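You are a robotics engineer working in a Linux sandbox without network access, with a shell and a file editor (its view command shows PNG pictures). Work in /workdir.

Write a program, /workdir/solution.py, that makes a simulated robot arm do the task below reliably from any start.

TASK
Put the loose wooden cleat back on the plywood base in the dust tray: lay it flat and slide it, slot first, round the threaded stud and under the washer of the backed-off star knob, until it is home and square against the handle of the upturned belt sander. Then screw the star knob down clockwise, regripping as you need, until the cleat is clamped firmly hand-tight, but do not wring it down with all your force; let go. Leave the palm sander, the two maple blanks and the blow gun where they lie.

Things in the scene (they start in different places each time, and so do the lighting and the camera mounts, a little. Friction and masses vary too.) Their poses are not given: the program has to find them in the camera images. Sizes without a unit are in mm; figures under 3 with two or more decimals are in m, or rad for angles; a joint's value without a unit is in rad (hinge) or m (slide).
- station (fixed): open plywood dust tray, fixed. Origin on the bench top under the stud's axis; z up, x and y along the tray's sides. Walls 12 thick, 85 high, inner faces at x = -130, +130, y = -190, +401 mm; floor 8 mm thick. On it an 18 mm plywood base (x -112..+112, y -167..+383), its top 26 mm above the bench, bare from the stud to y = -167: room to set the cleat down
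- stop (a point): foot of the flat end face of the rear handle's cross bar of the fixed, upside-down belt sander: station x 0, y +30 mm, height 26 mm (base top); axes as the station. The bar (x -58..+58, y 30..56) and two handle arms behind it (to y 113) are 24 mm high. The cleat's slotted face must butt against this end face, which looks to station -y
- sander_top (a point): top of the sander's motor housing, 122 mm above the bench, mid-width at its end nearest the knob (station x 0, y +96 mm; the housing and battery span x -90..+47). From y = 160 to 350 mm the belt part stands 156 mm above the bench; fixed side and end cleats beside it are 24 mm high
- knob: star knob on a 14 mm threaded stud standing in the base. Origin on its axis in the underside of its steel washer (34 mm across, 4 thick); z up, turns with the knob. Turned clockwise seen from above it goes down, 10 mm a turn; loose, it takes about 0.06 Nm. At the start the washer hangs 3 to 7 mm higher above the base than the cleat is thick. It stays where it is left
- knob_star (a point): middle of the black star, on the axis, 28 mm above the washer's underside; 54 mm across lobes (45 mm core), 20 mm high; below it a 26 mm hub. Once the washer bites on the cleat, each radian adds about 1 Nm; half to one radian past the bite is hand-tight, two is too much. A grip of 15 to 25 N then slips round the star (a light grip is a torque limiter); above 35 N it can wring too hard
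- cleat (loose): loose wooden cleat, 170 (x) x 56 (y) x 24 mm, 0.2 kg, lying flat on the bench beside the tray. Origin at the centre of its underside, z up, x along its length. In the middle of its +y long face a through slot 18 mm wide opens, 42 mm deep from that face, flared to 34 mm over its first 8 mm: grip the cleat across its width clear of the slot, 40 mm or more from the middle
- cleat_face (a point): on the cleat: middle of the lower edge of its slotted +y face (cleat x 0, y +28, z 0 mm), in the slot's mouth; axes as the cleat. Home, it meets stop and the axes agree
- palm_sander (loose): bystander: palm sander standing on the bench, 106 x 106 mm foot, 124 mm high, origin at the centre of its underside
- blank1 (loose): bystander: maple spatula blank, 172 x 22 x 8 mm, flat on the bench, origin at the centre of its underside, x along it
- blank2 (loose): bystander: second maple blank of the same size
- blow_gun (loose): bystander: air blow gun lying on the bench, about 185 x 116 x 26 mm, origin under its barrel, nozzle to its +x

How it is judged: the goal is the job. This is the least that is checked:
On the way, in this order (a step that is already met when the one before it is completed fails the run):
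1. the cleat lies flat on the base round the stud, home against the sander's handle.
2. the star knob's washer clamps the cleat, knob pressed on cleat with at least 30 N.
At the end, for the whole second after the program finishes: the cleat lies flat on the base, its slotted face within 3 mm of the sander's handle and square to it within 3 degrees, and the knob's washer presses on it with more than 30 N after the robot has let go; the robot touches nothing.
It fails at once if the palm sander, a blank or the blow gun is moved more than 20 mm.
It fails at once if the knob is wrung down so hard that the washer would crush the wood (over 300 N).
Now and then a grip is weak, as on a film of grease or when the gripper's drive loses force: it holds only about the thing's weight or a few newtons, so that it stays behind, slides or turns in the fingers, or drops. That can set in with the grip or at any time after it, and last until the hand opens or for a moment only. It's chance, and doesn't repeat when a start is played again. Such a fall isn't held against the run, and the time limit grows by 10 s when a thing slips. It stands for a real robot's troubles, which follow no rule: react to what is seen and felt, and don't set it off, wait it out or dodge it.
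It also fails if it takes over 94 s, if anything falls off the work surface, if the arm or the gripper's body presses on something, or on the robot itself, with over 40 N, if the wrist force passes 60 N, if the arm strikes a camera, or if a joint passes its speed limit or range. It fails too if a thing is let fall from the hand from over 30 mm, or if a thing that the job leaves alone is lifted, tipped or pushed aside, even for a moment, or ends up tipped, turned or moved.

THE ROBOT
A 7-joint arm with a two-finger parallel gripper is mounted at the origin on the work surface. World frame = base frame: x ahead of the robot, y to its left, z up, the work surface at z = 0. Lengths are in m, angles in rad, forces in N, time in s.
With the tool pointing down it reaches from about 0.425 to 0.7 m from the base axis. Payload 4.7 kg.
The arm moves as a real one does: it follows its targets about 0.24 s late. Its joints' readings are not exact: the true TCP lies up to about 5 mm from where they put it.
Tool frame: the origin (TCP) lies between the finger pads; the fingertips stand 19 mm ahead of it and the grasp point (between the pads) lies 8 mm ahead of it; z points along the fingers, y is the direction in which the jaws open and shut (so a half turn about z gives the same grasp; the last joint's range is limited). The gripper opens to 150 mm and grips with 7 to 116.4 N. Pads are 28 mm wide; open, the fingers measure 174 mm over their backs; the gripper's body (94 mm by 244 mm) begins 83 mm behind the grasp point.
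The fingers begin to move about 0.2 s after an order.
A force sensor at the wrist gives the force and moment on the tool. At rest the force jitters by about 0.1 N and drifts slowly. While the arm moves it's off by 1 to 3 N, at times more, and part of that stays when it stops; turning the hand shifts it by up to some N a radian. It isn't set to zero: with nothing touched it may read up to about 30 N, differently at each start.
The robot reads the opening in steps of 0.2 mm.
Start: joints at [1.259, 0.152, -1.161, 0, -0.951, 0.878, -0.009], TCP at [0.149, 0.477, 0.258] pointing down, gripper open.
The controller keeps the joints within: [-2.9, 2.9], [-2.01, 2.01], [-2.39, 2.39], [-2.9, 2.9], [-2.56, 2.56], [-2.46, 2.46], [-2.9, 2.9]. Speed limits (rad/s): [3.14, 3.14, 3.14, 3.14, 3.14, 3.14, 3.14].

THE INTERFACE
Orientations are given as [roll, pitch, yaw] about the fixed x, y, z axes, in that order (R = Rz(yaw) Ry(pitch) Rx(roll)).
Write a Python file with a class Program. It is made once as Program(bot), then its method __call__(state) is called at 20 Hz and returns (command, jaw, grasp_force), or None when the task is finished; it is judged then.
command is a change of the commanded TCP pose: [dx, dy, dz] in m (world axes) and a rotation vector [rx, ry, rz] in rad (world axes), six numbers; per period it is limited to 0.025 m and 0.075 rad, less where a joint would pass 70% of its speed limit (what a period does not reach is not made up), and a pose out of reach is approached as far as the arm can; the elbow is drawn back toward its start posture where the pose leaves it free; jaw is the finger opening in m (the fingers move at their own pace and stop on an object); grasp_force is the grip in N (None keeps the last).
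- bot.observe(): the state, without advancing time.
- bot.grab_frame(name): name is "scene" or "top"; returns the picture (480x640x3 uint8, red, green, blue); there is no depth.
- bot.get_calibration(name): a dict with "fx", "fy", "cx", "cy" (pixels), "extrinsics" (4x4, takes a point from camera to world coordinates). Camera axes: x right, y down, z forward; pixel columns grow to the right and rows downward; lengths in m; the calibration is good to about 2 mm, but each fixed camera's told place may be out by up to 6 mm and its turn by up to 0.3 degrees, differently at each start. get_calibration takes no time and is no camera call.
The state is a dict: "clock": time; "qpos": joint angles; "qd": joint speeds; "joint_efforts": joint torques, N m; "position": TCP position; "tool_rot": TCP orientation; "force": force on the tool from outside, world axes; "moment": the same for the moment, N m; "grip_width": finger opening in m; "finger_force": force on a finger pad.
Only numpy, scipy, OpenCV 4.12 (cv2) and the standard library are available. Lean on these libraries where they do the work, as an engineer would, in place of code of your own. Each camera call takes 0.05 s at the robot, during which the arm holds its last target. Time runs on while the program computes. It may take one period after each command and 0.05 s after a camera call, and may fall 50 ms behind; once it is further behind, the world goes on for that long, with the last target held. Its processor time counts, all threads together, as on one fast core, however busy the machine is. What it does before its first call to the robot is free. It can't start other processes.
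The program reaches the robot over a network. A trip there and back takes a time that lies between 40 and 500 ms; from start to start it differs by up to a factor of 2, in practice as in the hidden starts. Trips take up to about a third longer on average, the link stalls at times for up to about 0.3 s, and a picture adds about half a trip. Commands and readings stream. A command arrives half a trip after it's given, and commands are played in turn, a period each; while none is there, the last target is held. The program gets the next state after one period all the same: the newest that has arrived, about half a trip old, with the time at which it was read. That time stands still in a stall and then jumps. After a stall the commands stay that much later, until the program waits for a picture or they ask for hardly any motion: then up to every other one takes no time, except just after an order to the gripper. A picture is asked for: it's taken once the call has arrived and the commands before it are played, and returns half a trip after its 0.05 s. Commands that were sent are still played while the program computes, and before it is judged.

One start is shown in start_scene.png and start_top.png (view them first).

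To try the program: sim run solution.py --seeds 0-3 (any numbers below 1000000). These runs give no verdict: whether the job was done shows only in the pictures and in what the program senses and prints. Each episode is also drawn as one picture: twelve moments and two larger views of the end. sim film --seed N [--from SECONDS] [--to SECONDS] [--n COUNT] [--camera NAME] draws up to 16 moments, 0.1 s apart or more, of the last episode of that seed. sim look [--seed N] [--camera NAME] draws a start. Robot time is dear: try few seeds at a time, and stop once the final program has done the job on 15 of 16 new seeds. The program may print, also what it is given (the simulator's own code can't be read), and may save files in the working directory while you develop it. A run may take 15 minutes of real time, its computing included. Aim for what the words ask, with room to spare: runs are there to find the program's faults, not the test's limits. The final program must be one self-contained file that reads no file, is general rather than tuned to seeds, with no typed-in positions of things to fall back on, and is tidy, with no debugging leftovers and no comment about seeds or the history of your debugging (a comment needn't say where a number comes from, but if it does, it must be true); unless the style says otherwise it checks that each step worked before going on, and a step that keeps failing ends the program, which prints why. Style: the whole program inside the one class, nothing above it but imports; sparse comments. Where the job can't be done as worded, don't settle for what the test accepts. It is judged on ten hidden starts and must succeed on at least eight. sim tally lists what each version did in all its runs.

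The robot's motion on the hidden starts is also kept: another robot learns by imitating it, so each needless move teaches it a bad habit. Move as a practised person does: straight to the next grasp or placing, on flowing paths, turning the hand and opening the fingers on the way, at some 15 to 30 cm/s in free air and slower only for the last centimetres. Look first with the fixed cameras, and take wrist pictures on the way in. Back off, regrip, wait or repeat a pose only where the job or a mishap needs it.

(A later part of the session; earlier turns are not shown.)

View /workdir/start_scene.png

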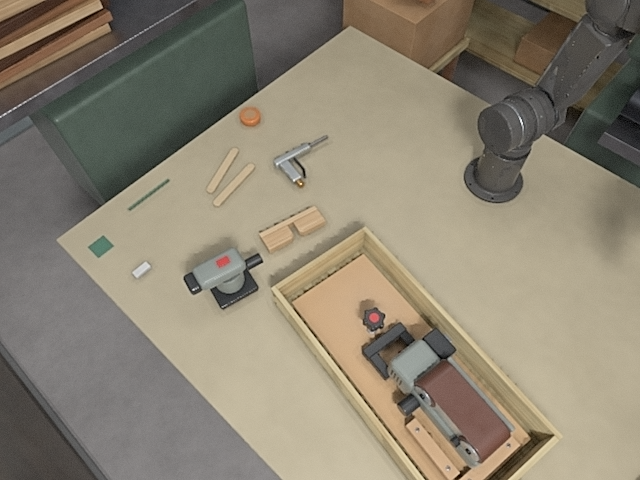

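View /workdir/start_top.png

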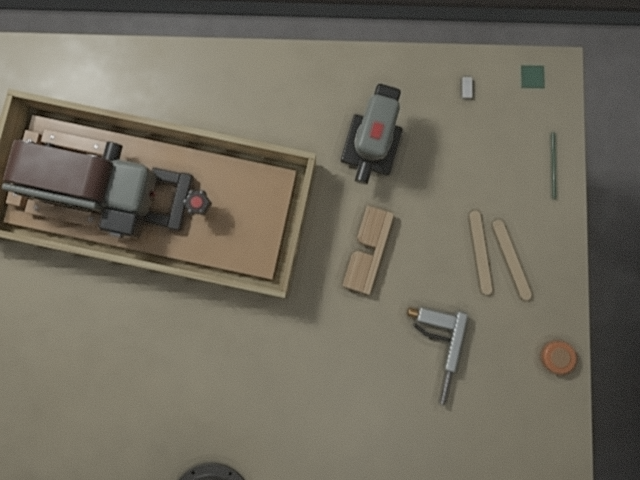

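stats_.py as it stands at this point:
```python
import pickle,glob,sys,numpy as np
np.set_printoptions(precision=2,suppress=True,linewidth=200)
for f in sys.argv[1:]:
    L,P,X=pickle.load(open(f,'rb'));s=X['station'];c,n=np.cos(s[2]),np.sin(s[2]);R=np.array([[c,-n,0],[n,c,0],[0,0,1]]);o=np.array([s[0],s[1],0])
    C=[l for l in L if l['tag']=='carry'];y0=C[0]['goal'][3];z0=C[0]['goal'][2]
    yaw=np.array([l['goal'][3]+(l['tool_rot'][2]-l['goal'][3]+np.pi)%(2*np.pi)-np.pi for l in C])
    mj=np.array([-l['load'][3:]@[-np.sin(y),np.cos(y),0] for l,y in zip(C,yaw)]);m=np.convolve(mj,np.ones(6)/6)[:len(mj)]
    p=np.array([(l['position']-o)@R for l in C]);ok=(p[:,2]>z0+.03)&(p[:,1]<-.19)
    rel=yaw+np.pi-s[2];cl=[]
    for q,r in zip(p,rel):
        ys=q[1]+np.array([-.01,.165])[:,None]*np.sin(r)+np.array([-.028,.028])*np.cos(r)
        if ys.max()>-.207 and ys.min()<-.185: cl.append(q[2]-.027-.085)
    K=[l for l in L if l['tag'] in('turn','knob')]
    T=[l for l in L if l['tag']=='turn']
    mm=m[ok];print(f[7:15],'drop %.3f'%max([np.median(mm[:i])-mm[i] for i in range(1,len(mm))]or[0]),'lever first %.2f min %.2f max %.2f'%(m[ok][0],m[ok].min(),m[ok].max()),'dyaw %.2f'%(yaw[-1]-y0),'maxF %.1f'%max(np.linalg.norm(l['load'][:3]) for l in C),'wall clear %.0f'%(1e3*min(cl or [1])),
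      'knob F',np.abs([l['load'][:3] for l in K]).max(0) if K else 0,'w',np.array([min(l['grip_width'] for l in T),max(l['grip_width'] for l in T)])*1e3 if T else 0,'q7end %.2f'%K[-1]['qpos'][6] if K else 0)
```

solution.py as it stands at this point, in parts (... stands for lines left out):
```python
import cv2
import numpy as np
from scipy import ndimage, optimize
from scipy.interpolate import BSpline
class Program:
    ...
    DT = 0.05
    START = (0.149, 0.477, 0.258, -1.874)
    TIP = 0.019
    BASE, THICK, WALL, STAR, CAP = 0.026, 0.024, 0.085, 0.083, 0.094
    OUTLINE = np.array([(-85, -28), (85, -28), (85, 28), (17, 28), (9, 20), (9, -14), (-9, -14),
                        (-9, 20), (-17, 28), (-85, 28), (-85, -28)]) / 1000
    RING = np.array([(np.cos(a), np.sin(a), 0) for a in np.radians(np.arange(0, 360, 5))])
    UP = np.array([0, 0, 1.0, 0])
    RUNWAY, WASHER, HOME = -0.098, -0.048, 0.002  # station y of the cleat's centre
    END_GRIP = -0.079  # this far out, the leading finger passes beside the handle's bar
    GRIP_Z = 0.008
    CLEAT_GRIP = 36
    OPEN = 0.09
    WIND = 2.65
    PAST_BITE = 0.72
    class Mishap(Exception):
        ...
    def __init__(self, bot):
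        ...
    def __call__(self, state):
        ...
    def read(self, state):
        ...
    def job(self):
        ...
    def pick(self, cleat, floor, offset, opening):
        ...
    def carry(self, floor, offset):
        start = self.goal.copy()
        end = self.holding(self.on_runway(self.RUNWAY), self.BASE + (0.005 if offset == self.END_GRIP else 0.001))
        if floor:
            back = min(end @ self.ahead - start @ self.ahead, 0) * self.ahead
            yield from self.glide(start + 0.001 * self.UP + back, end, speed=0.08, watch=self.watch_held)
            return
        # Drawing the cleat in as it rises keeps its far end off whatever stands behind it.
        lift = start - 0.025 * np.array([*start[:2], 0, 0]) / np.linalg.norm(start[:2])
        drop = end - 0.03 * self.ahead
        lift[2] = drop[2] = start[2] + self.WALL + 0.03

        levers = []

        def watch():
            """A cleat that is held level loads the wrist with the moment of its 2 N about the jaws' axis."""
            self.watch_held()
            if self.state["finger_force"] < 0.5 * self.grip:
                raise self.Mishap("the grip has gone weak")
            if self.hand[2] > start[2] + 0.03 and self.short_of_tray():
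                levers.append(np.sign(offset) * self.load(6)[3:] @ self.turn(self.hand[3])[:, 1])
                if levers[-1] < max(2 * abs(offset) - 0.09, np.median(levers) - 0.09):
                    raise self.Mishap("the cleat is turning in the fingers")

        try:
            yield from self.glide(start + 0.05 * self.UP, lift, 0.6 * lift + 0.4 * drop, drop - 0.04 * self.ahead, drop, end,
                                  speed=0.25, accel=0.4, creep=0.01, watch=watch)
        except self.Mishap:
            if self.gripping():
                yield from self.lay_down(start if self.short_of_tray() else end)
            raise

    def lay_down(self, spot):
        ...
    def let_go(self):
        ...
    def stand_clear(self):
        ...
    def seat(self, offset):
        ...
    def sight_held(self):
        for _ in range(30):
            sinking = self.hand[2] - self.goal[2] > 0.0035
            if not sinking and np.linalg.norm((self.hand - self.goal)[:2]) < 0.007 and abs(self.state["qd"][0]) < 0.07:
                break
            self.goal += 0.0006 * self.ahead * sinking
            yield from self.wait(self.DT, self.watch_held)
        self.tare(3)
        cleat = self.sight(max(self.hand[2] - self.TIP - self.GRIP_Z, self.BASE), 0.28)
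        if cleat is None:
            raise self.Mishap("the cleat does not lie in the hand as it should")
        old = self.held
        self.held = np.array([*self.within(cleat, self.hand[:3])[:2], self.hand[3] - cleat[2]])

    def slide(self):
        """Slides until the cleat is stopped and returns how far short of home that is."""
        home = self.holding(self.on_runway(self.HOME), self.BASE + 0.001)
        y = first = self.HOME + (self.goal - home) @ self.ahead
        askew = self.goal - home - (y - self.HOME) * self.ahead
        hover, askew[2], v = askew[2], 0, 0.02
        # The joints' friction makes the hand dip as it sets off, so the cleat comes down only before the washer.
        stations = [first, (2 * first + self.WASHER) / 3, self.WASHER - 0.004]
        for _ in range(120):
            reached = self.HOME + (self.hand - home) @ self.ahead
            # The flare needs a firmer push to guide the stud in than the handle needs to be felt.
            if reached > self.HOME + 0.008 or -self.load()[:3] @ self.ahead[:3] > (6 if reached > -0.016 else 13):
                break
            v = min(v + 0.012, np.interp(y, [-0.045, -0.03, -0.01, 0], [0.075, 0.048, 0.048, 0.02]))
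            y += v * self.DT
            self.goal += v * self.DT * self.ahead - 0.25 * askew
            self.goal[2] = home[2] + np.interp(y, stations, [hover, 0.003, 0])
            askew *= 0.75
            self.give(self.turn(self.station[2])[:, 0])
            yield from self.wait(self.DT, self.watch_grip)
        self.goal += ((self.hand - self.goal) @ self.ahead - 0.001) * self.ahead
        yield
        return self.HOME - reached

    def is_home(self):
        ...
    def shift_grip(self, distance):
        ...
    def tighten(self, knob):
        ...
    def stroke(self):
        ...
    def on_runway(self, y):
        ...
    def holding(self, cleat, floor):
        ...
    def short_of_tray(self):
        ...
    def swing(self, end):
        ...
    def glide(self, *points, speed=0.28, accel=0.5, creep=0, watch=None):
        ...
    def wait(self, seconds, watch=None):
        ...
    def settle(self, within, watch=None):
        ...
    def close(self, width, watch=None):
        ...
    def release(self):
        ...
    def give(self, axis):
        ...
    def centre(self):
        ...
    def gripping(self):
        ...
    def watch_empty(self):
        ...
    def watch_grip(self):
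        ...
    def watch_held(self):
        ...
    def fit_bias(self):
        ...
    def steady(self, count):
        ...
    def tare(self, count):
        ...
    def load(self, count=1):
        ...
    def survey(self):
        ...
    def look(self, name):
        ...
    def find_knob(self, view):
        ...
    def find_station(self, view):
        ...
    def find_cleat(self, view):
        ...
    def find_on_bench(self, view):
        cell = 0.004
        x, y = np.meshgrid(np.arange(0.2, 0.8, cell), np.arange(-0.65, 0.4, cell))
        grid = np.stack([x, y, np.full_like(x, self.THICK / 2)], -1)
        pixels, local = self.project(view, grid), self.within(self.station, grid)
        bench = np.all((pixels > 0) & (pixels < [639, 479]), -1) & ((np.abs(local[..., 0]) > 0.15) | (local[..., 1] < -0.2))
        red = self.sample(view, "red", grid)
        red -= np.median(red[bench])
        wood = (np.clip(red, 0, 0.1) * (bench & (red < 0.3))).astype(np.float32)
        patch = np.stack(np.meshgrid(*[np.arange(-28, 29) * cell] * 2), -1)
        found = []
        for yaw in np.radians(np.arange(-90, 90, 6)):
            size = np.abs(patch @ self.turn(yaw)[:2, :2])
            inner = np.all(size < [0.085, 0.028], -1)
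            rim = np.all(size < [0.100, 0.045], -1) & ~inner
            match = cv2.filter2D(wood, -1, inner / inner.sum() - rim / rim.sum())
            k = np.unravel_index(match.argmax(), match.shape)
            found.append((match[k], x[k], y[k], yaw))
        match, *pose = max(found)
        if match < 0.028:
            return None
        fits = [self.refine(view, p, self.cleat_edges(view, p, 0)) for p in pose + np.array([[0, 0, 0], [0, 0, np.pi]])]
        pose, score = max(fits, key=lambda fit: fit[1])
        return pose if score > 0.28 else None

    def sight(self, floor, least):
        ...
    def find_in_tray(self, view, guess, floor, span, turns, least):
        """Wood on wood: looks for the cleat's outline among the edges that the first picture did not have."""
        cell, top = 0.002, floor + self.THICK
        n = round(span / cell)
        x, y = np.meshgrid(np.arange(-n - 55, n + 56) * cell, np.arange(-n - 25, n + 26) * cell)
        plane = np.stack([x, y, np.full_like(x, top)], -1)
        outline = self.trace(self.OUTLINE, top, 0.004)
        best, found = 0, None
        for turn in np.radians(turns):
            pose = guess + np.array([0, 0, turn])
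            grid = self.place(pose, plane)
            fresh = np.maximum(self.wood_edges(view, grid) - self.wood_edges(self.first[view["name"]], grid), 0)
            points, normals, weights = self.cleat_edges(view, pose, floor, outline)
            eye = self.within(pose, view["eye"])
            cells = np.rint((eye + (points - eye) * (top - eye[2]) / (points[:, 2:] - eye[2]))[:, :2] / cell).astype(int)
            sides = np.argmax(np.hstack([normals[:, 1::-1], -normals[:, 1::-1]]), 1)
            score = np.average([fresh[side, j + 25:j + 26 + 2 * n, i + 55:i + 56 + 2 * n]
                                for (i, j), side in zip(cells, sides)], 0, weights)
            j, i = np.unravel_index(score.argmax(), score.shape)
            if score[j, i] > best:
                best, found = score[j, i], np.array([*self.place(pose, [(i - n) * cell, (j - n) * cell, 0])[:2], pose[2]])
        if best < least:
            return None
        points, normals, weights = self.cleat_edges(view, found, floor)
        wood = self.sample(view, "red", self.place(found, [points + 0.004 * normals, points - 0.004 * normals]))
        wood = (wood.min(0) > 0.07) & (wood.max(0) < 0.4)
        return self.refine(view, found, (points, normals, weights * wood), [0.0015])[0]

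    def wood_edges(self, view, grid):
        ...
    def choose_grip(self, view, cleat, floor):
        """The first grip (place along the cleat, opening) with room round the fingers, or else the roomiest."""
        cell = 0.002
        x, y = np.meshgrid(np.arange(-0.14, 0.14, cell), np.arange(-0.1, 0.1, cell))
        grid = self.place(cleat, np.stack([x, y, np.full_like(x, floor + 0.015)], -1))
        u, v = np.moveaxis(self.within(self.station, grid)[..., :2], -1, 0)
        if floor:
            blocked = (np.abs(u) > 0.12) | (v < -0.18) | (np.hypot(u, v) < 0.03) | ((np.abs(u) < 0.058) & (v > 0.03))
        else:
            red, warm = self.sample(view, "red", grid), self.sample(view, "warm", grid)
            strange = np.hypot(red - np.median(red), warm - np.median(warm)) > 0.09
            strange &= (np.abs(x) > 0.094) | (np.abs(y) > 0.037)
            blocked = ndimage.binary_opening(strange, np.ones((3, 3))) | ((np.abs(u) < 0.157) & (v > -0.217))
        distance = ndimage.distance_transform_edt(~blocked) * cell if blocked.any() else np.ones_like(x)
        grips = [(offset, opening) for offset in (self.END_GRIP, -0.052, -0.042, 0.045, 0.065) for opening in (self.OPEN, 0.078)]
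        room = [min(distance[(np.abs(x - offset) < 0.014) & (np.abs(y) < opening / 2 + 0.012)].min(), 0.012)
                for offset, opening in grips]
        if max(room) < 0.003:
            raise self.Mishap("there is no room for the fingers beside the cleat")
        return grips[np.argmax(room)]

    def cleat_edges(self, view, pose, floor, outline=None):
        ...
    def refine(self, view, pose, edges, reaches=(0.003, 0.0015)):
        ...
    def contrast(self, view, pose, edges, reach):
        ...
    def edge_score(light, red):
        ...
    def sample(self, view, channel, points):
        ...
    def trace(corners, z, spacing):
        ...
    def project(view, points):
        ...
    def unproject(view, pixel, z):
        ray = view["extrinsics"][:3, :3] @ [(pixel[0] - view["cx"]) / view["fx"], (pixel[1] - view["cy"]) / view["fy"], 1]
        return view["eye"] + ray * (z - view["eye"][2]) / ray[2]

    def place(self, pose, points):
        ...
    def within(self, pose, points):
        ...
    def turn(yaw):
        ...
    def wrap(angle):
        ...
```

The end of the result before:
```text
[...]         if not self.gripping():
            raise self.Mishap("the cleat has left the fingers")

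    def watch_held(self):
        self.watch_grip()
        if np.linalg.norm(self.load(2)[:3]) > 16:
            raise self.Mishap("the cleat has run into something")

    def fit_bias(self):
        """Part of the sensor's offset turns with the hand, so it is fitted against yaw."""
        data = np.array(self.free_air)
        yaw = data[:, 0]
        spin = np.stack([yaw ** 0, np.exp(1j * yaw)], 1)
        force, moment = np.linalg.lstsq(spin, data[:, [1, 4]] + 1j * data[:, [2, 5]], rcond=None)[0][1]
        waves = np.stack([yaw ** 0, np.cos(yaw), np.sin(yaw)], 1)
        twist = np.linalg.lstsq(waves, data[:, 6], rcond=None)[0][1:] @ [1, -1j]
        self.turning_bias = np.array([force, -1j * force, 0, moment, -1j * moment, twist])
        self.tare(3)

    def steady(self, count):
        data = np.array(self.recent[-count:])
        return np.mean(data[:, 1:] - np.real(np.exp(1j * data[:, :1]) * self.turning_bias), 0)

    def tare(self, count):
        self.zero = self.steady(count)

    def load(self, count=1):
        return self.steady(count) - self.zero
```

```bash
cd /workdir && python3 - <<'E'
s=open('solution.py').read()
def r(a,b):
    global s
    assert s.count(a)==1,a
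    s=s.replace(a,b)
r("        old = self.held\n","")
r("self.WALL + 0.03\n\n        levers","self.WALL + 0.03\n        levers")
r("""            yield from self.glide(start + 0.05 * self.UP, lift, 0.6 * lift + 0.4 * drop, drop - 0.04 * self.ahead, drop, end,
                                  speed=0.25""","""            yield from self.glide(start + 0.05 * self.UP, lift, 0.6 * lift + 0.4 * drop, drop - 0.04 * self.ahead,
                                  drop, end, speed=0.25""")
r("""        bench = np.all((pixels > 0) & (pixels < [639, 479]), -1) & ((np.abs(local[..., 0]) > 0.15) | (local[..., 1] < -0.2))
""","""        bench = np.all((pixels > 0) & (pixels < [639, 479]), -1)
        bench &= (np.abs(local[..., 0]) > 0.15) | (local[..., 1] < -0.2)
""")
r("""            cells = np.rint((eye + (points - eye) * (top - eye[2]) / (points[:, 2:] - eye[2]))[:, :2] / cell).astype(int)
""","""            on_plane = eye + (points - eye) * (top - eye[2]) / (points[:, 2:] - eye[2])
            cells = np.rint(on_plane[:, :2] / cell).astype(int)
""")
r("""                best, found = score[j, i], np.array([*self.place(pose, [(i - n) * cell, (j - n) * cell, 0])[:2], pose[2]])
""","""                best = score[j, i]
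                found = np.array([*self.place(pose, [(i - n) * cell, (j - n) * cell, 0])[:2], pose[2]])
""")
r("""        grips = [(offset, opening) for offset in (self.END_GRIP, -0.052, -0.042, 0.045, 0.065) for opening in (self.OPEN, 0.078)]
""","""        offsets = self.END_GRIP, -0.052, -0.042, 0.045, 0.065
        grips = [(offset, opening) for offset in offsets for opening in (self.OPEN, 0.078)]
""")
r("""        ray = view["extrinsics"][:3, :3] @ [(pixel[0] - view["cx"]) / view["fx"], (pixel[1] - view["cy"]) / view["fy"], 1]
""","""        ray = [(pixel[0] - view["cx"]) / view["fx"], (pixel[1] - view["cy"]) / view["fy"], 1]
        ray = view["extrinsics"][:3, :3] @ ray
""")
r("# The joints' friction makes the hand dip as it sets off, so","# The hand dips as it sets off, so")
open('solution.py','w').write(s)
E
awk 'length>120' solution.py; cat solution.py devtail.py > dev.py; sim run dev.py --seeds 20-23
```

```text
seed 20: ran (26.02 s, 0.32 s of it while the program computed)
  peaks (forces smoothed over 0.04 s; joint_speed as a share of its limit): {'wrist_N': 21.25, 'joint_speed': 0.45}
  printed:
    held [-0.9  3.4 -0.1] short -1.5
    peak 1.10 q7 0.68
    done at 22.8333
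    FINAL [0.2 3.5] -0.3
    data/r_19504194.pkl
seed 21: ran (23.37 s, 0.61 s of it while the program computed)
  peaks (forces smoothed over 0.04 s; joint_speed as a share of its limit): {'wrist_N': 26.17, 'joint_speed': 0.45}
  printed:
    held [-0.7 -1.1  0.9] short 1.3
    peak 1.11 q7 0.02
    done at 20.1333
    FINAL [1.7 2.9] -1.1
    data/r_19498534.pkl
seed 22: ran (24.61 s, 0.31 s of it while the program computed)
  peaks (forces smoothed over 0.04 s; joint_speed as a share of its limit): {'wrist_N': 17.61, 'joint_speed': 0.45}
  printed:
    held [-1.9 -1.3  1.2] short -0.4
    peak 0.96 q7 2.25
    done at 21.4417
    FINAL [-0.8  2. ] -0.6
    data/r_19500555.pkl
seed 23: ran (24.27 s, 0.46 s of it while the program computed)
  peaks (forces smoothed over 0.04 s; joint_speed as a share of its limit): {'wrist_N': 18.08, 'joint_speed': 0.45}
  printed:
    held [-0.2  2.   0. ] short -0.2
    peak 0.98 q7 0.61
    done at 21.0167
    FINAL [1.9 3.7] -0.3
    data/r_19501231.pkl
seed 20 drawn, picture: /workdir/pics/film_48_20.png
seed 21 drawn, picture: /workdir/pics/film_48_21.png
seed 22 drawn, picture: /workdir/pics/film_48_22.png
seed 23 drawn, picture: /workdir/pics/film_48_23.png
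4 run
```

```bash
cd /workdir && cat > tq.py <<'E'
import pickle,sys,numpy as np
for f in sys.argv[1:]:
    log=pickle.load(open(f,'rb'))[0]
    L=[l for l in log if l['tag'] in('turn','open')]
    print(f)
    q=np.array([l['qpos'][6] for l in L]); t=np.array([l['load'][5] for l in L]); w=np.array([l['grip_width'] for l in L])
    k=np.argmax(t)
    print(' '.join('%.2f:%.2f:%.1f'%(q[i]-q[k],t[i],w[i]*1e3) for i in range(max(k-22,0),min(k+8,len(q)),1)))
E
python3 tq.py data/r_19504194.pkl data/r_19498534.pkl data/r_19500555.pkl data/r_19501231.pkl; python3 stats_.py data/r_195*.pkl data/r_19498534.pkl
```

View /workdir/pics/film_48_21.png

```text
data/r_19504194.pkl
-1.09:0.07:50.4 -1.02:0.06:50.4 -0.97:0.07:50.4 -0.91:0.06:50.4 -0.85:0.07:50.4 -0.79:0.06:50.4 -0.72:0.07:50.4 -0.66:0.14:50.4 -0.61:0.21:50.4 -0.55:0.31:50.4 -0.49:0.39:50.4 -0.44:0.49:50.4 -0.37:0.60:50.4 -0.32:0.68:50.4 -0.25:0.79:50.4 -0.19:0.88:50.4 -0.15:0.94:50.4 -0.10:1.03:50.4 -0.07:1.08:50.4 -0.04:1.11:50.4 -0.02:1.13:50.4 -0.01:1.16:50.4 0.00:1.21:50.4 0.01:1.11:50.4 0.01:1.14:50.4 0.01:0.82:50.8 0.03:0.01:59.4 0.03:-0.01:69.1 0.03:0.00:77.8 0.03:0.01:85.7
data/r_19498534.pkl
-0.95:0.07:52.9 -0.89:0.06:52.9 -0.83:0.06:52.9 -0.77:0.08:52.9 -0.71:0.07:52.9 -0.65:0.13:52.9 -0.59:0.23:52.9 -0.54:0.33:52.9 -0.48:0.44:52.9 -0.42:0.54:52.9 -0.36:0.63:52.9 -0.30:0.71:52.9 -0.24:0.82:52.9 -0.18:0.89:52.9 -0.13:0.97:52.9 -0.09:1.05:52.9 -0.06:1.10:52.9 -0.04:1.12:52.9 -0.03:1.16:52.9 -0.02:1.16:52.9 -0.01:1.25:52.9 -0.00:1.14:52.9 0.00:1.26:52.9 0.03:-0.11:55.3 0.01:0.21:63.2 0.02:0.00:73.2 0.02:0.00:83.1 0.02:-0.00:87.6 0.02:-0.01:89.1 0.02:0.01:89.7
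data/r_19500555.pkl
-1.21:0.09:52.4 -1.21:0.09:52.4 -1.21:0.09:52.4 -0.98:0.07:52.4 -0.94:0.08:52.4 -0.90:0.09:52.4 -0.87:0.10:52.4 -0.83:0.10:52.4 -0.78:0.10:52.4 -0.73:0.10:52.4 -0.68:0.09:52.4 -0.62:0.13:52.4 -0.57:0.18:52.4 -0.51:0.22:52.4 -0.46:0.28:52.4 -0.40:0.34:52.4 -0.34:0.42:52.4 -0.29:0.52:52.4 -0.22:0.67:52.4 -0.16:0.79:52.2 -0.10:0.81:52.2 -0.05:0.95:52.1 0.00:0.97:51.9 0.04:0.89:51.5 0.06:0.85:51.1 0.08:0.81:50.8 0.10:0.85:50.7 0.11:0.92:50.5 0.11:0.85:50.5 0.12:0.86:50.4
data/r_19501231.pkl
-1.11:0.08:49.9 -1.04:0.08:49.9 -0.98:0.07:49.9 -0.92:0.07:49.9 -0.86:0.07:49.9 -0.81:0.07:49.9 -0.75:0.06:49.9 -0.68:0.11:49.9 -0.63:0.18:49.9 -0.57:0.29:49.9 -0.51:0.38:49.9 -0.46:0.46:49.9 -0.38:0.59:49.9 -0.32:0.68:49.8 -0.28:0.76:49.8 -0.21:0.88:49.8 -0.15:0.75:49.3 -0.10:0.75:48.5 -0.07:0.98:48.1 -0.05:0.97:48.1 -0.03:0.97:48.1 -0.01:1.02:48.1 0.00:1.05:48.1 0.01:1.02:48.1 0.01:1.03:48.1 0.01:0.97:48.1 0.02:1.04:48.1 0.03:0.02:54.1 0.03:0.02:63.4 0.03:-0.00:71.9
19500555 drop 0.044 lever first 0.15 min 0.14 max 0.29 dyaw -0.25 maxF 4.6 wall clear 32 knob F [ 5.26 18.   13.25] w [51.15 90.05] q7end 2.23
19501231 drop 0.041 lever first 0.12 min 0.07 max 0.17 dyaw 0.14 maxF 8.2 wall clear 28 knob F [ 3.93  5.49 16.88] w [48.05 90.05] q7end 0.59
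19504194 drop 0.036 lever first 0.12 min 0.08 max 0.23 dyaw -0.46 maxF 4.8 wall clear 35 knob F [ 3.79  1.85 12.76] w [50.22 90.05] q7end 0.65
19498534 drop 0.029 lever first 0.14 min 0.11 max 0.20 dyaw 0.24 maxF 6.7 wall clear 31 knob F [3.2  3.11 5.41] w [52.85 90.05] q7end 0.00
```

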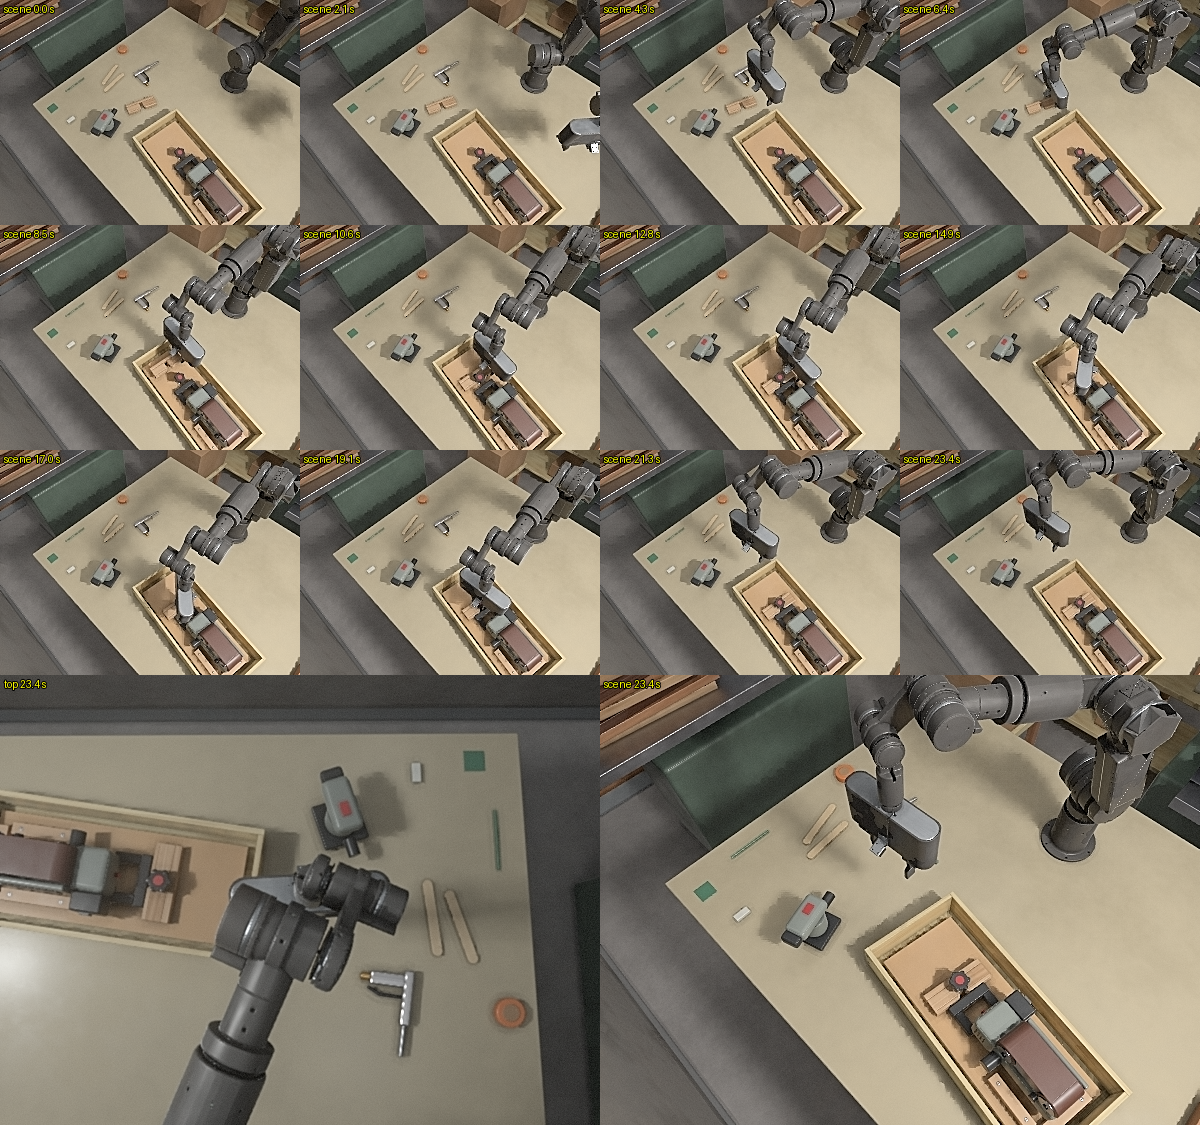

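```bash
cd /workdir && cat stats_.py; python3 stats_.py data/r_*.pkl 2>&1 | cut -c1-100; python3 - <<'E'
import pickle,numpy as np
np.set_printoptions(precision=2,suppress=True,linewidth=200)
for f in ['19501231','19504194']:
    log,_,info=pickle.load(open(f'data/r_{f}.pkl','rb'))
    st=info['station']
    for l in log:
        if l['tag']=='carry':
            yaw=l['tool_rot'][2]; ax=np.array([-np.sin(yaw),np.cos(yaw),0])
            p=np.array(l['position']); y=(p[:2]-st[:2])@[-np.sin(st[2]),np.cos(st[2])]
            print('%.2f z %.3f y %.3f lever %.3f'%(l['clock'],p[2],y,-l['load'][3:]@ax), l['load'][:3])
E
```

```text
import pickle,glob,sys,numpy as np
np.set_printoptions(precision=2,suppress=True,linewidth=200)
for f in sys.argv[1:]:
    L,P,X=pickle.load(open(f,'rb'));s=X['station'];c,n=np.cos(s[2]),np.sin(s[2]);R=np.array([[c,-n,0],[n,c,0],[0,0,1]]);o=np.array([s[0],s[1],0])
    C=[l for l in L if l['tag']=='carry'];y0=C[0]['goal'][3];z0=C[0]['goal'][2]
    yaw=np.array([l['goal'][3]+(l['tool_rot'][2]-l['goal'][3]+np.pi)%(2*np.pi)-np.pi for l in C])
    mj=np.array([-l['load'][3:]@[-np.sin(y),np.cos(y),0] for l,y in zip(C,yaw)]);m=np.convolve(mj,np.ones(6)/6)[:len(mj)]
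    p=np.array([(l['position']-o)@R for l in C]);ok=(p[:,2]>z0+.03)&(p[:,1]<-.19)
    rel=yaw+np.pi-s[2];cl=[]
    for q,r in zip(p,rel):
        ys=q[1]+np.array([-.01,.165])[:,None]*np.sin(r)+np.array([-.028,.028])*np.cos(r)
        if ys.max()>-.207 and ys.min()<-.185: cl.append(q[2]-.027-.085)
    K=[l for l in L if l['tag'] in('turn','knob')]
    T=[l for l in L if l['tag']=='turn']
    mm=m[ok];print(f[7:15],'drop %.3f'%max([np.median(mm[:i])-mm[i] for i in range(1,len(mm))]or[0]),'lever first %.2f min %.2f max %.2f'%(m[ok][0],m[ok].min(),m[ok].max()),'dyaw %.2f'%(yaw[-1]-y0),'maxF %.1f'%max(np.linalg.norm(l['load'][:3]) for l in C),'wall clear %.0f'%(1e3*min(cl or [1])),
      'knob F',np.abs([l['load'][:3] for l in K]).max(0) if K else 0,'w',np.array([min(l['grip_width'] for l in T),max(l['grip_width'] for l in T)])*1e3 if T else 0,'q7end %.2f'%K[-1]['qpos'][6] if K else 0)
17847744 drop 0.033 lever first 0.15 min 0.13 max 0.25 dyaw -0.41 maxF 6.9 wall clear 40 knob F [ 4.
18071367 drop 0.022 lever first 0.14 min 0.12 max 0.26 dyaw -0.41 maxF 3.5 wall clear 40 knob F [ 4.
18073541 drop 0.019 lever first 0.06 min 0.04 max 0.12 dyaw 0.37 maxF 4.3 wall clear 40 knob F [ 4.0
18073604 drop 0.020 lever first 0.17 min 0.15 max 0.27 dyaw 0.27 maxF 4.4 wall clear 38 knob F [ 7.5
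18075444 drop 0.034 lever first 0.19 min 0.15 max 0.25 dyaw 0.29 maxF 6.1 wall clear 40 knob F [ 3.9
18620114 drop 0.032 lever first 0.18 min 0.15 max 0.25 dyaw 0.29 maxF 4.6 wall clear 23 knob F [3.07
18620239 drop 0.015 lever first 0.14 min 0.12 max 0.26 dyaw -0.39 maxF 3.1 wall clear 26 knob F [ 4.
18621002 drop 0.048 lever first 0.09 min 0.04 max 0.14 dyaw 0.37 maxF 3.7 wall clear 27 knob F [2.4 
18659333 drop 0.037 lever first 0.18 min 0.15 max 0.27 dyaw 0.26 maxF 14.6 wall clear 23 knob F [3.1
18835812 drop 0.049 lever first 0.16 min 0.11 max 0.22 dyaw 0.14 maxF 4.5 wall clear 33 knob F [ 4.7
18839617 drop 0.056 lever first 0.12 min 0.06 max 0.17 dyaw 0.17 maxF 4.1 wall clear 33 knob F [ 5.4
18840159 drop 0.033 lever first 0.09 min 0.05 max 0.17 dyaw 0.37 maxF 6.5 wall clear 32 knob F [4.37
18846703 drop 0.039 lever first 0.18 min 0.15 max 0.28 dyaw -0.42 maxF 4.1 wall clear 32 knob F [ 6.
18871541 drop 0.032 lever first 0.11 min 0.07 max 0.17 dyaw 0.26 maxF 5.1 wall clear 33 knob F [ 6.4
18871811 drop 0.043 lever first 0.20 min 0.18 max 0.32 dyaw -0.29 maxF 5.3 wall clear 30 knob F [3.0
19045237 drop 0.051 lever first 0.09 min 0.07 max 0.40 dyaw -0.47 maxF 15.5 wall clear 33 knob F 0 w
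19237382 drop 0.039 lever first 0.20 min 0.16 max 0.26 dyaw 0.41 maxF 5.0 wall clear 29 knob F [ 6.4
19248559 drop 0.049 lever first 0.18 min 0.09 max 0.25 dyaw 0.20 maxF 4.6 wall clear 27 knob F [ 4.7
19249903 drop 0.038 lever first 0.13 min 0.09 max 0.19 dyaw 0.48 maxF 6.5 wall clear 31 knob F [2.29
19498534 drop 0.029 lever first 0.14 min 0.11 max 0.20 dyaw 0.24 maxF 6.7 wall clear 31 knob F [3.2 
19500555 drop 0.044 lever first 0.15 min 0.14 max 0.29 dyaw -0.25 maxF 4.6 wall clear 32 knob F [ 5.
19501231 drop 0.041 lever first 0.12 min 0.07 max 0.17 dyaw 0.14 maxF 8.2 wall clear 28 knob F [ 3.9
19504194 drop 0.036 lever first 0.12 min 0.08 max 0.23 dyaw -0.46 maxF 4.8 wall clear 35 knob F [ 3.
5.92 z 0.027 y -0.368 lever 0.036 [-0.24  0.24  0.97]
5.98 z 0.027 y -0.368 lever 0.054 [-0.21  0.33  1.32]
6.03 z 0.027 y -0.368 lever 0.071 [-0.4   0.17  1.41]
6.08 z 0.027 y -0.368 lever 0.108 [-0.64 -0.29  1.87]
6.13 z 0.027 y -0.368 lever 0.075 [-0.45 -0.35  1.76]
6.17 z 0.027 y -0.368 lever 0.062 [-0.43 -0.44  1.66]
6.23 z 0.027 y -0.368 lever 0.087 [-0.42 -0.47  1.72]
6.28 z 0.027 y -0.368 lever 0.061 [-0.48 -0.23  1.81]
6.33 z 0.027 y -0.368 lever 0.001 [ 0.04 -0.45  1.32]
6.38 z 0.027 y -0.368 lever -0.182 [ 1.5  -0.76  1.09]
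6.42 z 0.027 y -0.367 lever -0.162 [ 0.67  0.06 -0.08]
6.48 z 0.028 y -0.366 lever 0.051 [-0.44  0.46 -1.41]
6.52 z 0.029 y -0.366 lever 0.125 [-0.59 -0.29 -2.06]
6.58 z 0.033 y -0.365 lever 0.113 [ 0.06 -0.94 -1.5 ]
6.62 z 0.037 y -0.365 lever 0.292 [-1.58  0.18 -1.48]
6.67 z 0.041 y -0.365 lever 0.096 [-0.56  0.51 -1.04]
6.72 z 0.046 y -0.366 lever 0.052 [ 1.93  0.19 -1.36]
6.78 z 0.054 y -0.366 lever 0.075 [ 0.82 -0.61 -0.77]
6.83 z 0.060 y -0.366 lever 0.076 [-0.42 -0.77 -1.04]
6.88 z 0.068 y -0.366 lever 0.082 [ 0.06 -0.31 -1.7 ]
6.92 z 0.075 y -0.365 lever 0.073 [ 0.88 -0.64 -1.46]
6.98 z 0.086 y -0.365 lever 0.070 [ 0.46 -0.1  -1.37]
7.03 z 0.096 y -0.363 lever 0.102 [ 0.16 -1.02 -2.04]
7.06 z 0.101 y -0.362 lever 0.116 [ 0.42 -1.07 -1.26]
7.06 z 0.101 y -0.362 lever 0.116 [ 0.42 -1.07 -1.26]
7.06 z 0.101 y -0.362 lever 0.116 [ 0.42 -1.07 -1.26]
7.06 z 0.101 y -0.362 lever 0.116 [ 0.42 -1.07 -1.26]
7.06 z 0.101 y -0.362 lever 0.116 [ 0.42 -1.07 -1.26]
7.33 z 0.136 y -0.325 lever 0.167 [-0.26 -0.86 -0.55]
7.38 z 0.138 y -0.320 lever -0.064 [ 3.68  7.29 -0.58]
7.43 z 0.140 y -0.318 lever 0.143 [ 0.85  0.35 -1.72]
7.48 z 0.141 y -0.317 lever 0.136 [ 0.6   0.77 -1.81]
7.53 z 0.142 y -0.317 lever 0.289 [-3.09 -7.26 -2.23]
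7.58 z 0.144 y -0.310 lever 0.129 [ 0.9  -1.33 -0.95]
7.63 z 0.145 y -0.296 lever 0.086 [ 2.2  -1.23 -1.36]
7.67 z 0.145 y -0.289 lever 0.175 [ 0.26 -2.67 -0.93]
7.73 z 0.145 y -0.274 lever 0.195 [-0.59 -1.6  -1.18]
7.78 z 0.145 y -0.263 lever 0.124 [ 1.01 -0.33 -1.41]
7.83 z 0.145 y -0.252 lever 0.047 [ 0.49 -0.76 -1.66]
7.88 z 0.145 y -0.240 lever 0.153 [-2.6  -1.82 -2.02]
7.92 z 0.145 y -0.230 lever 0.079 [-0.52 -0.69 -0.4 ]
7.98 z 0.145 y -0.216 lever 0.119 [ 0.65 -0.42 -0.38]
8.03 z 0.144 y -0.204 lever 0.171 [ 0.82  0.79 -2.47]
8.07 z 0.143 y -0.194 lever 0.178 [ 0.96 -0.12 -2.31]
8.12 z 0.143 y -0.181 lever 0.177 [-0.27 -0.11 -0.5 ]
8.18 z 0.142 y -0.170 lever 0.026 [ 1.47 -0.03 -0.29]
8.22 z 0.140 y -0.158 lever 0.254 [-0.58  2.64 -1.71]
8.28 z 0.136 y -0.144 lever 0.064 [-0.14  0.26  1.03]
8.33 z 0.131 y -0.133 lever 0.041 [0.89 3.8  1.3 ]
6.66 z 0.027 y -0.478 lever 0.046 [-0.5   0.01  1.12]
6.72 z 0.027 y -0.478 lever 0.059 [-0.45 -0.    1.32]
6.77 z 0.027 y -0.478 lever 0.072 [-0.41 -0.03  1.48]
6.81 z 0.027 y -0.478 lever 0.059 [-0.41  0.04  1.59]
6.87 z 0.027 y -0.478 lever 0.061 [-0.49 -0.09  1.66]
6.91 z 0.027 y -0.478 lever 0.065 [-0.41 -0.14  1.67]
6.95 z 0.027 y -0.478 lever 0.061 [-0.55 -0.04  1.61]
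7.02 z 0.027 y -0.478 lever 0.072 [-0.47  0.07  1.62]
7.05 z 0.027 y -0.478 lever 0.062 [-0.48 -0.05  1.75]
7.12 z 0.027 y -0.478 lever 0.033 [-0.03 -0.43  1.84]
7.16 z 0.027 y -0.478 lever -0.001 [ 0.08 -0.62  2.41]
7.21 z 0.027 y -0.477 lever -0.105 [ 2.11 -1.41 -0.23]
7.27 z 0.028 y -0.475 lever 0.073 [-0.9   0.84 -2.85]
7.30 z 0.029 y -0.475 lever 0.195 [-0.17  0.74 -3.59]
7.36 z 0.033 y -0.473 lever 0.154 [-0.79  0.45 -3.25]
7.41 z 0.038 y -0.473 lever 0.163 [-0.85  1.27 -2.17]
7.46 z 0.043 y -0.474 lever 0.117 [ 0.38  0.38 -1.88]
7.51 z 0.049 y -0.475 lever 0.113 [ 0.23 -0.59 -2.04]
7.56 z 0.055 y -0.476 lever 0.111 [ 0.45 -1.03 -3.1 ]
7.62 z 0.064 y -0.477 lever 0.082 [ 1.92 -2.02 -3.9 ]
7.67 z 0.072 y -0.476 lever 0.096 [ 1.87 -0.71 -3.08]
7.71 z 0.080 y -0.475 lever 0.118 [ 0.49  0.13 -2.67]
7.76 z 0.089 y -0.473 lever 0.190 [ 0.28 -1.23 -2.47]
7.81 z 0.099 y -0.470 lever 0.253 [-0.14 -0.99 -2.47]
7.86 z 0.109 y -0.466 lever 0.269 [-0.74  0.11 -2.72]
7.90 z 0.117 y -0.461 lever 0.279 [-1.97 -0.14 -2.43]
7.95 z 0.127 y -0.455 lever 0.238 [-1.45 -0.29 -0.38]
8.02 z 0.136 y -0.444 lever 0.161 [-0.32 -0.5   0.09]
8.05 z 0.139 y -0.437 lever 0.077 [ 1.39 -0.2   0.06]
8.12 z 0.143 y -0.421 lever 0.162 [-1.03 -0.54 -0.83]
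8.16 z 0.144 y -0.411 lever 0.149 [ 0.81  0.71 -0.85]
8.22 z 0.146 y -0.397 lever 0.216 [ 0.37  2.   -1.88]
8.27 z 0.147 y -0.386 lever 0.110 [ 0.4  -0.32 -2.28]
8.32 z 0.148 y -0.374 lever 0.118 [-0.56  0.66 -1.16]
8.37 z 0.148 y -0.363 lever 0.110 [ 0.17  1.05 -1.09]
8.41 z 0.148 y -0.353 lever 0.122 [-0.24  0.12 -1.73]
8.47 z 0.148 y -0.339 lever 0.120 [ 0.04 -0.53 -1.84]
8.51 z 0.148 y -0.330 lever 0.111 [-0.51 -0.72 -3.01]
8.55 z 0.149 y -0.320 lever 0.105 [-1.32 -0.56 -3.13]
8.60 z 0.149 y -0.309 lever 0.122 [-0.57  0.24 -2.34]
8.66 z 0.149 y -0.295 lever 0.107 [-0.07  1.49 -2.94]
8.72 z 0.149 y -0.282 lever 0.099 [-0.41  0.03 -2.81]
8.75 z 0.149 y -0.274 lever 0.100 [-0.62 -0.93 -2.32]
8.82 z 0.149 y -0.259 lever 0.106 [-1.53 -0.47 -2.3 ]
8.86 z 0.149 y -0.249 lever 0.094 [-1.37  0.08 -1.26]
8.92 z 0.149 y -0.236 lever 0.101 [-1.53  0.21 -1.17]
8.96 z 0.149 y -0.226 lever 0.087 [-0.88  1.02 -2.44]
9.01 z 0.149 y -0.215 lever 0.074 [-0.47  0.8  -2.59]
9.05 z 0.149 y -0.205 lever 0.080 [ 0.8   1.19 -2.96]
9.10 z 0.149 y -0.193 lever 0.073 [ 0.51  0.18 -2.41]
9.15 z 0.149 y -0.182 lever 0.068 [-0.3  -0.05 -1.85]
9.22 z 0.147 y -0.166 lever 0.003 [ 1.76  1.99 -0.7 ]
9.26 z 0.144 y -0.156 lever -0.010 [ 0.32  0.95 -1.64]
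9.32 z 0.138 y -0.143 lever 0.067 [-0.31  0.68 -1.01]
9.36 z 0.132 y -0.133 lever 0.132 [ 0.36  1.37 -2.49]
9.42 z 0.124 y -0.124 lever 0.132 [-0.52  1.75 -1.32]
9.47 z 0.118 y -0.118 lever 0.068 [ 0.22  0.2  -0.6 ]
9.51 z 0.111 y -0.114 lever 0.077 [-0.07  0.05 -1.24]
9.56 z 0.102 y -0.109 lever 0.023 [ 1.29  1.71 -0.67]
```

```bash
cd /workdir && python3 - <<'E'
import pickle,glob,numpy as np
np.set_printoptions(precision=2,suppress=True,linewidth=250)
for f in sorted(glob.glob('data/r_*.pkl')):
    L,P,X=pickle.load(open(f,'rb'));s=X['station'];c,n=np.cos(s[2]),np.sin(s[2]);R=np.array([[c,-n,0],[n,c,0],[0,0,1]]);o=np.array([s[0],s[1],0])
    C=[]
    for l in L:
        if l['tag']=='carry': C.append(l)
        elif C: break
    z0=C[0]['goal'][2]
    yaw=np.array([l['tool_rot'][2] for l in C])
    mj=np.array([-l['load'][3:]@[-np.sin(y),np.cos(y),0] for l,y in zip(C,yaw)]);m=np.convolve(mj,np.ones(6)/6)[:len(mj)]
    p=np.array([(l['position']-o)@R for l in C]);ok=(p[:,2]>z0+.03)&(p[:,1]<-.19)
    print(f[7:15],'off %.3f'%((C[-1]['goal'][:3]-o)@R)[0],'pre %.2f'%np.median(mj[:6]), m[ok][::2])
E
```

```text
17847744 off -0.079 pre -0.02 [0.15 0.13 0.15 0.19 0.22 0.23 0.18 0.17 0.15 0.16 0.15]
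18071367 off -0.079 pre -0.02 [0.14 0.12 0.14 0.18 0.23 0.24 0.21 0.18 0.18 0.18 0.17]
18073541 off -0.042 pre 0.08 [0.06 0.05 0.06 0.08 0.1  0.1  0.09 0.1  0.11 0.12 0.1 ]
18073604 off -0.079 pre 0.10 [0.17 0.16 0.16 0.2  0.24 0.26 0.24 0.23 0.21 0.23 0.22 0.21 0.2 ]
18075444 off -0.079 pre 0.06 [0.19 0.15 0.16 0.17 0.2  0.22 0.21 0.2  0.21 0.25]
18620114 off -0.079 pre 0.06 [0.18 0.15 0.15 0.16 0.22 0.2  0.23 0.19 0.24 0.24]
18620239 off -0.079 pre 0.05 [0.14 0.13 0.14 0.18 0.23 0.24 0.21 0.18 0.18 0.19 0.18 0.17]
18621002 off -0.042 pre 0.03 [0.09 0.04 0.05 0.08 0.1  0.13 0.11 0.1  0.11 0.13 0.13 0.09]
18659333 off -0.246 pre 0.06 []
18835812 off -0.079 pre 0.05 [0.16 0.14 0.11 0.14 0.2  0.2  0.2  0.18 0.2  0.21 0.19]
18839617 off -0.052 pre 0.04 [0.12 0.06 0.07 0.1  0.15 0.16 0.16 0.14 0.15 0.15 0.14 0.13 0.1 ]
18840159 off -0.042 pre 0.07 [0.09 0.05 0.07 0.1  0.11 0.16 0.16 0.17 0.13 0.13 0.12 0.13 0.14 0.14 0.13]
18846703 off -0.079 pre 0.00 [0.18 0.16 0.16 0.21 0.26 0.27 0.23 0.21 0.18 0.2  0.17 0.16 0.15 0.19]
18871541 off -0.079 pre 0.02 [0.11 0.1  0.07 0.1  0.17 0.17 0.16 0.14 0.16 0.17 0.14 0.14 0.13 0.12]
18871811 off -0.079 pre 0.12 [0.2  0.19 0.2  0.27 0.31 0.31 0.27 0.24 0.22 0.21 0.21 0.19]
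19045237 off -0.052 pre -0.01 [0.09 0.08 0.11 0.16 0.2  0.18 0.12 0.13 0.12 0.12 0.07 0.08 0.11 0.29 0.37]
19237382 off -0.079 pre 0.05 [0.2  0.16 0.17 0.19 0.21 0.22 0.24 0.26 0.25 0.25 0.24 0.25 0.22]
19248559 off -0.088 pre 0.05 [0.18 0.13 0.14 0.13 0.09]
19249903 off -0.079 pre 0.06 [0.13 0.09 0.09 0.11 0.13 0.16 0.17 0.18 0.18 0.18 0.16]
19498534 off -0.079 pre 0.07 [0.14 0.11 0.12 0.13 0.16 0.19 0.2  0.2  0.18 0.17 0.17]
19500555 off -0.079 pre 0.13 [0.15 0.14 0.15 0.2  0.25 0.29 0.25 0.22 0.17 0.18 0.17]
19501231 off -0.079 pre 0.07 [0.12 0.08 0.08 0.09 0.11 0.12 0.1  0.13 0.12 0.17 0.13 0.13 0.12]
19504194 off -0.052 pre 0.06 [0.12 0.11 0.14 0.2  0.23 0.2  0.17 0.14 0.14 0.12 0.12 0.11 0.11 0.1  0.09 0.08]
```

```bash
cd /workdir && cat > lev.py <<'E'
import pickle,glob,numpy as np,sys
np.set_printoptions(precision=2,suppress=True,linewidth=250)
D=[]
for f in sorted(glob.glob('data/r_*.pkl')):
    L,P,X=pickle.load(open(f,'rb'));s=X['station'];c,n=np.cos(s[2]),np.sin(s[2]);R=np.array([[c,-n,0],[n,c,0],[0,0,1]]);o=np.array([s[0],s[1],0])
    C=[]
    for l in L:
        if l['tag']=='carry': C.append(l)
        elif C: break
    z0=C[0]['goal'][2]; off=((C[-1]['goal'][:3]-o)@R)[0]
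    yaw=np.array([l['tool_rot'][2] for l in C])
    mj=np.array([-l['load'][3:]@[-np.sin(y),np.cos(y),0] for l,y in zip(C,yaw)])
    fx=np.array([l['load'][:3]@[np.cos(y),np.sin(y),0] for l,y in zip(C,yaw)])
    fz=np.array([l['load'][2] for l in C])
    p=np.array([(l['position']-o)@R for l in C]);ok=(p[:,2]>z0+.01)&(p[:,1]<-.19)
    if ok.sum()<12: continue
    A=np.c_[np.ones(ok.sum()),fx[ok],fz[ok]]
    k=np.linalg.lstsq(A,mj[ok],rcond=None)[0]
    D.append((f,off,mj,fx,ok))
    print(f[7:15],'%.3f'%off,k.round(3).tolist(),'res %.3f raw %.3f'%(np.std(mj[ok]-A@k),np.std(mj[ok])), 'mean %.3f'%mj[ok].mean())
for kk in (0,.02,.04,.06,.08):
    r=[np.convolve(mj+kk*fx,np.ones(6)/6)[:len(mj)][ok][4:]+2*off for f,off,mj,fx,ok in D]
    print(kk,'min',np.sort([x.min() for x in r])[:6],'max',np.sort([x.max() for x in r])[-6:],'std %.3f'%np.concatenate(r).std(),'mean %.3f'%np.concatenate(r).mean())
E
python3 lev.py
```

```text
17847744 -0.079 [0.188, 0.037, 0.014] res 0.047 raw 0.063 mean 0.171
18071367 -0.079 [0.153, 0.049, -0.003] res 0.051 raw 0.059 mean 0.179
18073541 -0.042 [0.105, 0.001, 0.012] res 0.035 raw 0.038 mean 0.086
18073604 -0.079 [0.206, 0.026, 0.003] res 0.045 raw 0.050 mean 0.211
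18075444 -0.079 [0.219, 0.049, 0.009] res 0.047 raw 0.065 mean 0.196
18620114 -0.079 [0.209, 0.051, 0.001] res 0.053 raw 0.077 mean 0.203
18620239 -0.079 [0.19, 0.051, 0.008] res 0.046 raw 0.057 mean 0.179
18621002 -0.042 [0.088, 0.039, 0.002] res 0.047 raw 0.060 mean 0.089
18835812 -0.079 [0.183, 0.072, -0.001] res 0.039 raw 0.068 mean 0.174
18839617 -0.052 [0.131, 0.017, 0.008] res 0.055 raw 0.058 mean 0.121
18840159 -0.042 [0.157, 0.019, 0.014] res 0.044 raw 0.048 mean 0.119
18846703 -0.079 [0.202, 0.039, -0.001] res 0.052 raw 0.062 mean 0.196
18871541 -0.079 [0.124, 0.039, -0.001] res 0.054 raw 0.064 mean 0.133
18871811 -0.079 [0.209, 0.047, 0.0] res 0.047 raw 0.063 mean 0.230
19045237 -0.052 [0.121, 0.087, 0.022] res 0.087 raw 0.147 mean 0.165
19237382 -0.079 [0.277, 0.022, 0.019] res 0.037 raw 0.049 mean 0.216
19248559 -0.088 [0.051, -0.014, -0.026] res 0.029 raw 0.050 mean 0.111
19249903 -0.079 [0.147, 0.021, 0.014] res 0.043 raw 0.052 mean 0.139
19498534 -0.079 [0.2, 0.009, 0.014] res 0.043 raw 0.045 mean 0.164
19500555 -0.079 [0.167, 0.056, 0.002] res 0.045 raw 0.067 mean 0.196
19501231 -0.079 [0.076, 0.027, -0.039] res 0.049 raw 0.060 mean 0.115
19504194 -0.052 [0.143, 0.019, 0.007] res 0.053 raw 0.056 mean 0.132
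0 min [-0.09 -0.09 -0.08 -0.07 -0.05 -0.05] max [0.11 0.13 0.13 0.13 0.16 0.29] std 0.049 mean 0.024
0.02 min [-0.1  -0.1  -0.09 -0.08 -0.06 -0.06] max [0.13 0.14 0.15 0.17 0.19 0.33] std 0.056 mean 0.026
0.04 min [-0.11 -0.11 -0.09 -0.08 -0.08 -0.08] max [0.14 0.16 0.16 0.2  0.21 0.37] std 0.065 mean 0.027
0.06 min [-0.13 -0.11 -0.1  -0.1  -0.09 -0.08] max [0.16 0.18 0.18 0.23 0.24 0.41] std 0.075 mean 0.028
0.08 min [-0.14 -0.12 -0.12 -0.11 -0.1  -0.1 ] max [0.18 0.19 0.2  0.26 0.26 0.45] std 0.085 mean 0.029
```

```bash
cd /workdir && sed -i 's/for kk in (0,.02,.04,.06,.08)/for kk in (0,-.02,-.03,-.04,-.06)/' lev.py && python3 lev.py | tail -5
```

```text
0 min [-0.09 -0.09 -0.08 -0.07 -0.05 -0.05] max [0.11 0.13 0.13 0.13 0.16 0.29] std 0.049 mean 0.024
-0.02 min [-0.09 -0.08 -0.07 -0.07 -0.05 -0.04] max [0.1  0.1  0.11 0.11 0.14 0.26] std 0.044 mean 0.023
-0.03 min [-0.09 -0.08 -0.07 -0.06 -0.06 -0.04] max [0.1  0.1  0.1  0.11 0.13 0.24] std 0.043 mean 0.022
-0.04 min [-0.09 -0.08 -0.06 -0.06 -0.06 -0.06] max [0.09 0.1  0.1  0.11 0.12 0.22] std 0.042 mean 0.022
-0.06 min [-0.09 -0.09 -0.08 -0.08 -0.07 -0.07] max [0.1  0.1  0.11 0.11 0.15 0.18] std 0.044 mean 0.020
```

```bash
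cd /workdir && sed -i 's/max(2 \* abs(offset) - 0.09, np/max(2 * abs(offset) - 0.1, np/' solution.py && cat inject.py && tail -22 inj_a.py | head -3; grep -n '^WHEN' inj_*.py
```

```text

Dev = Program
class Program(Dev):
    def __init__(s, bot):
        Dev.__init__(s, bot); s.t0 = None; s.over_ = False
    def __call__(s, st):
        if s.t0 is not None and not s.over_ and st['finger_force'] > 3: st = dict(st, finger_force=s.grip)
        r = Dev.__call__(s, st)
        if r is None: return r
        c, jaw, grip = r
        if s.t0 is None and hasattr(s, 'station'):
            p = s.within(s.station, s.hand[:3])
            if eval(WHEN): s.t0 = st['clock']; print('INJECT', s.t0, p * 1e3)
        if s.t0 is not None and not s.over_:
            if jaw > 0.065 or st['clock'] > s.t0 + DUR: s.over_ = True
            elif JAW: jaw, grip = JAW, 7
            else: grip = 7
        return c, jaw, grip
        print('done at', s.state['clock']); s.tag='away'
        yield from s.glide(s.goal+[0,0,.04,0], s.goal+[-.08,-.3,.06,0],speed=.4,accel=1)
        yield from s.wait(.4)
inj_a.py:691:WHEN="s.tag=='carry' and p[2]>0.11"; DUR=99; JAW=0
inj_b.py:691:WHEN="s.tag=='carry' and p[2]>0.09"; DUR=.3; JAW=0.059
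inj_c.py:691:WHEN="s.tag=='carry' and p[1]>-0.2"; DUR=.3; JAW=0.059
inj_d.py:691:WHEN="s.tag=='turn'"; DUR=99; JAW=0
```

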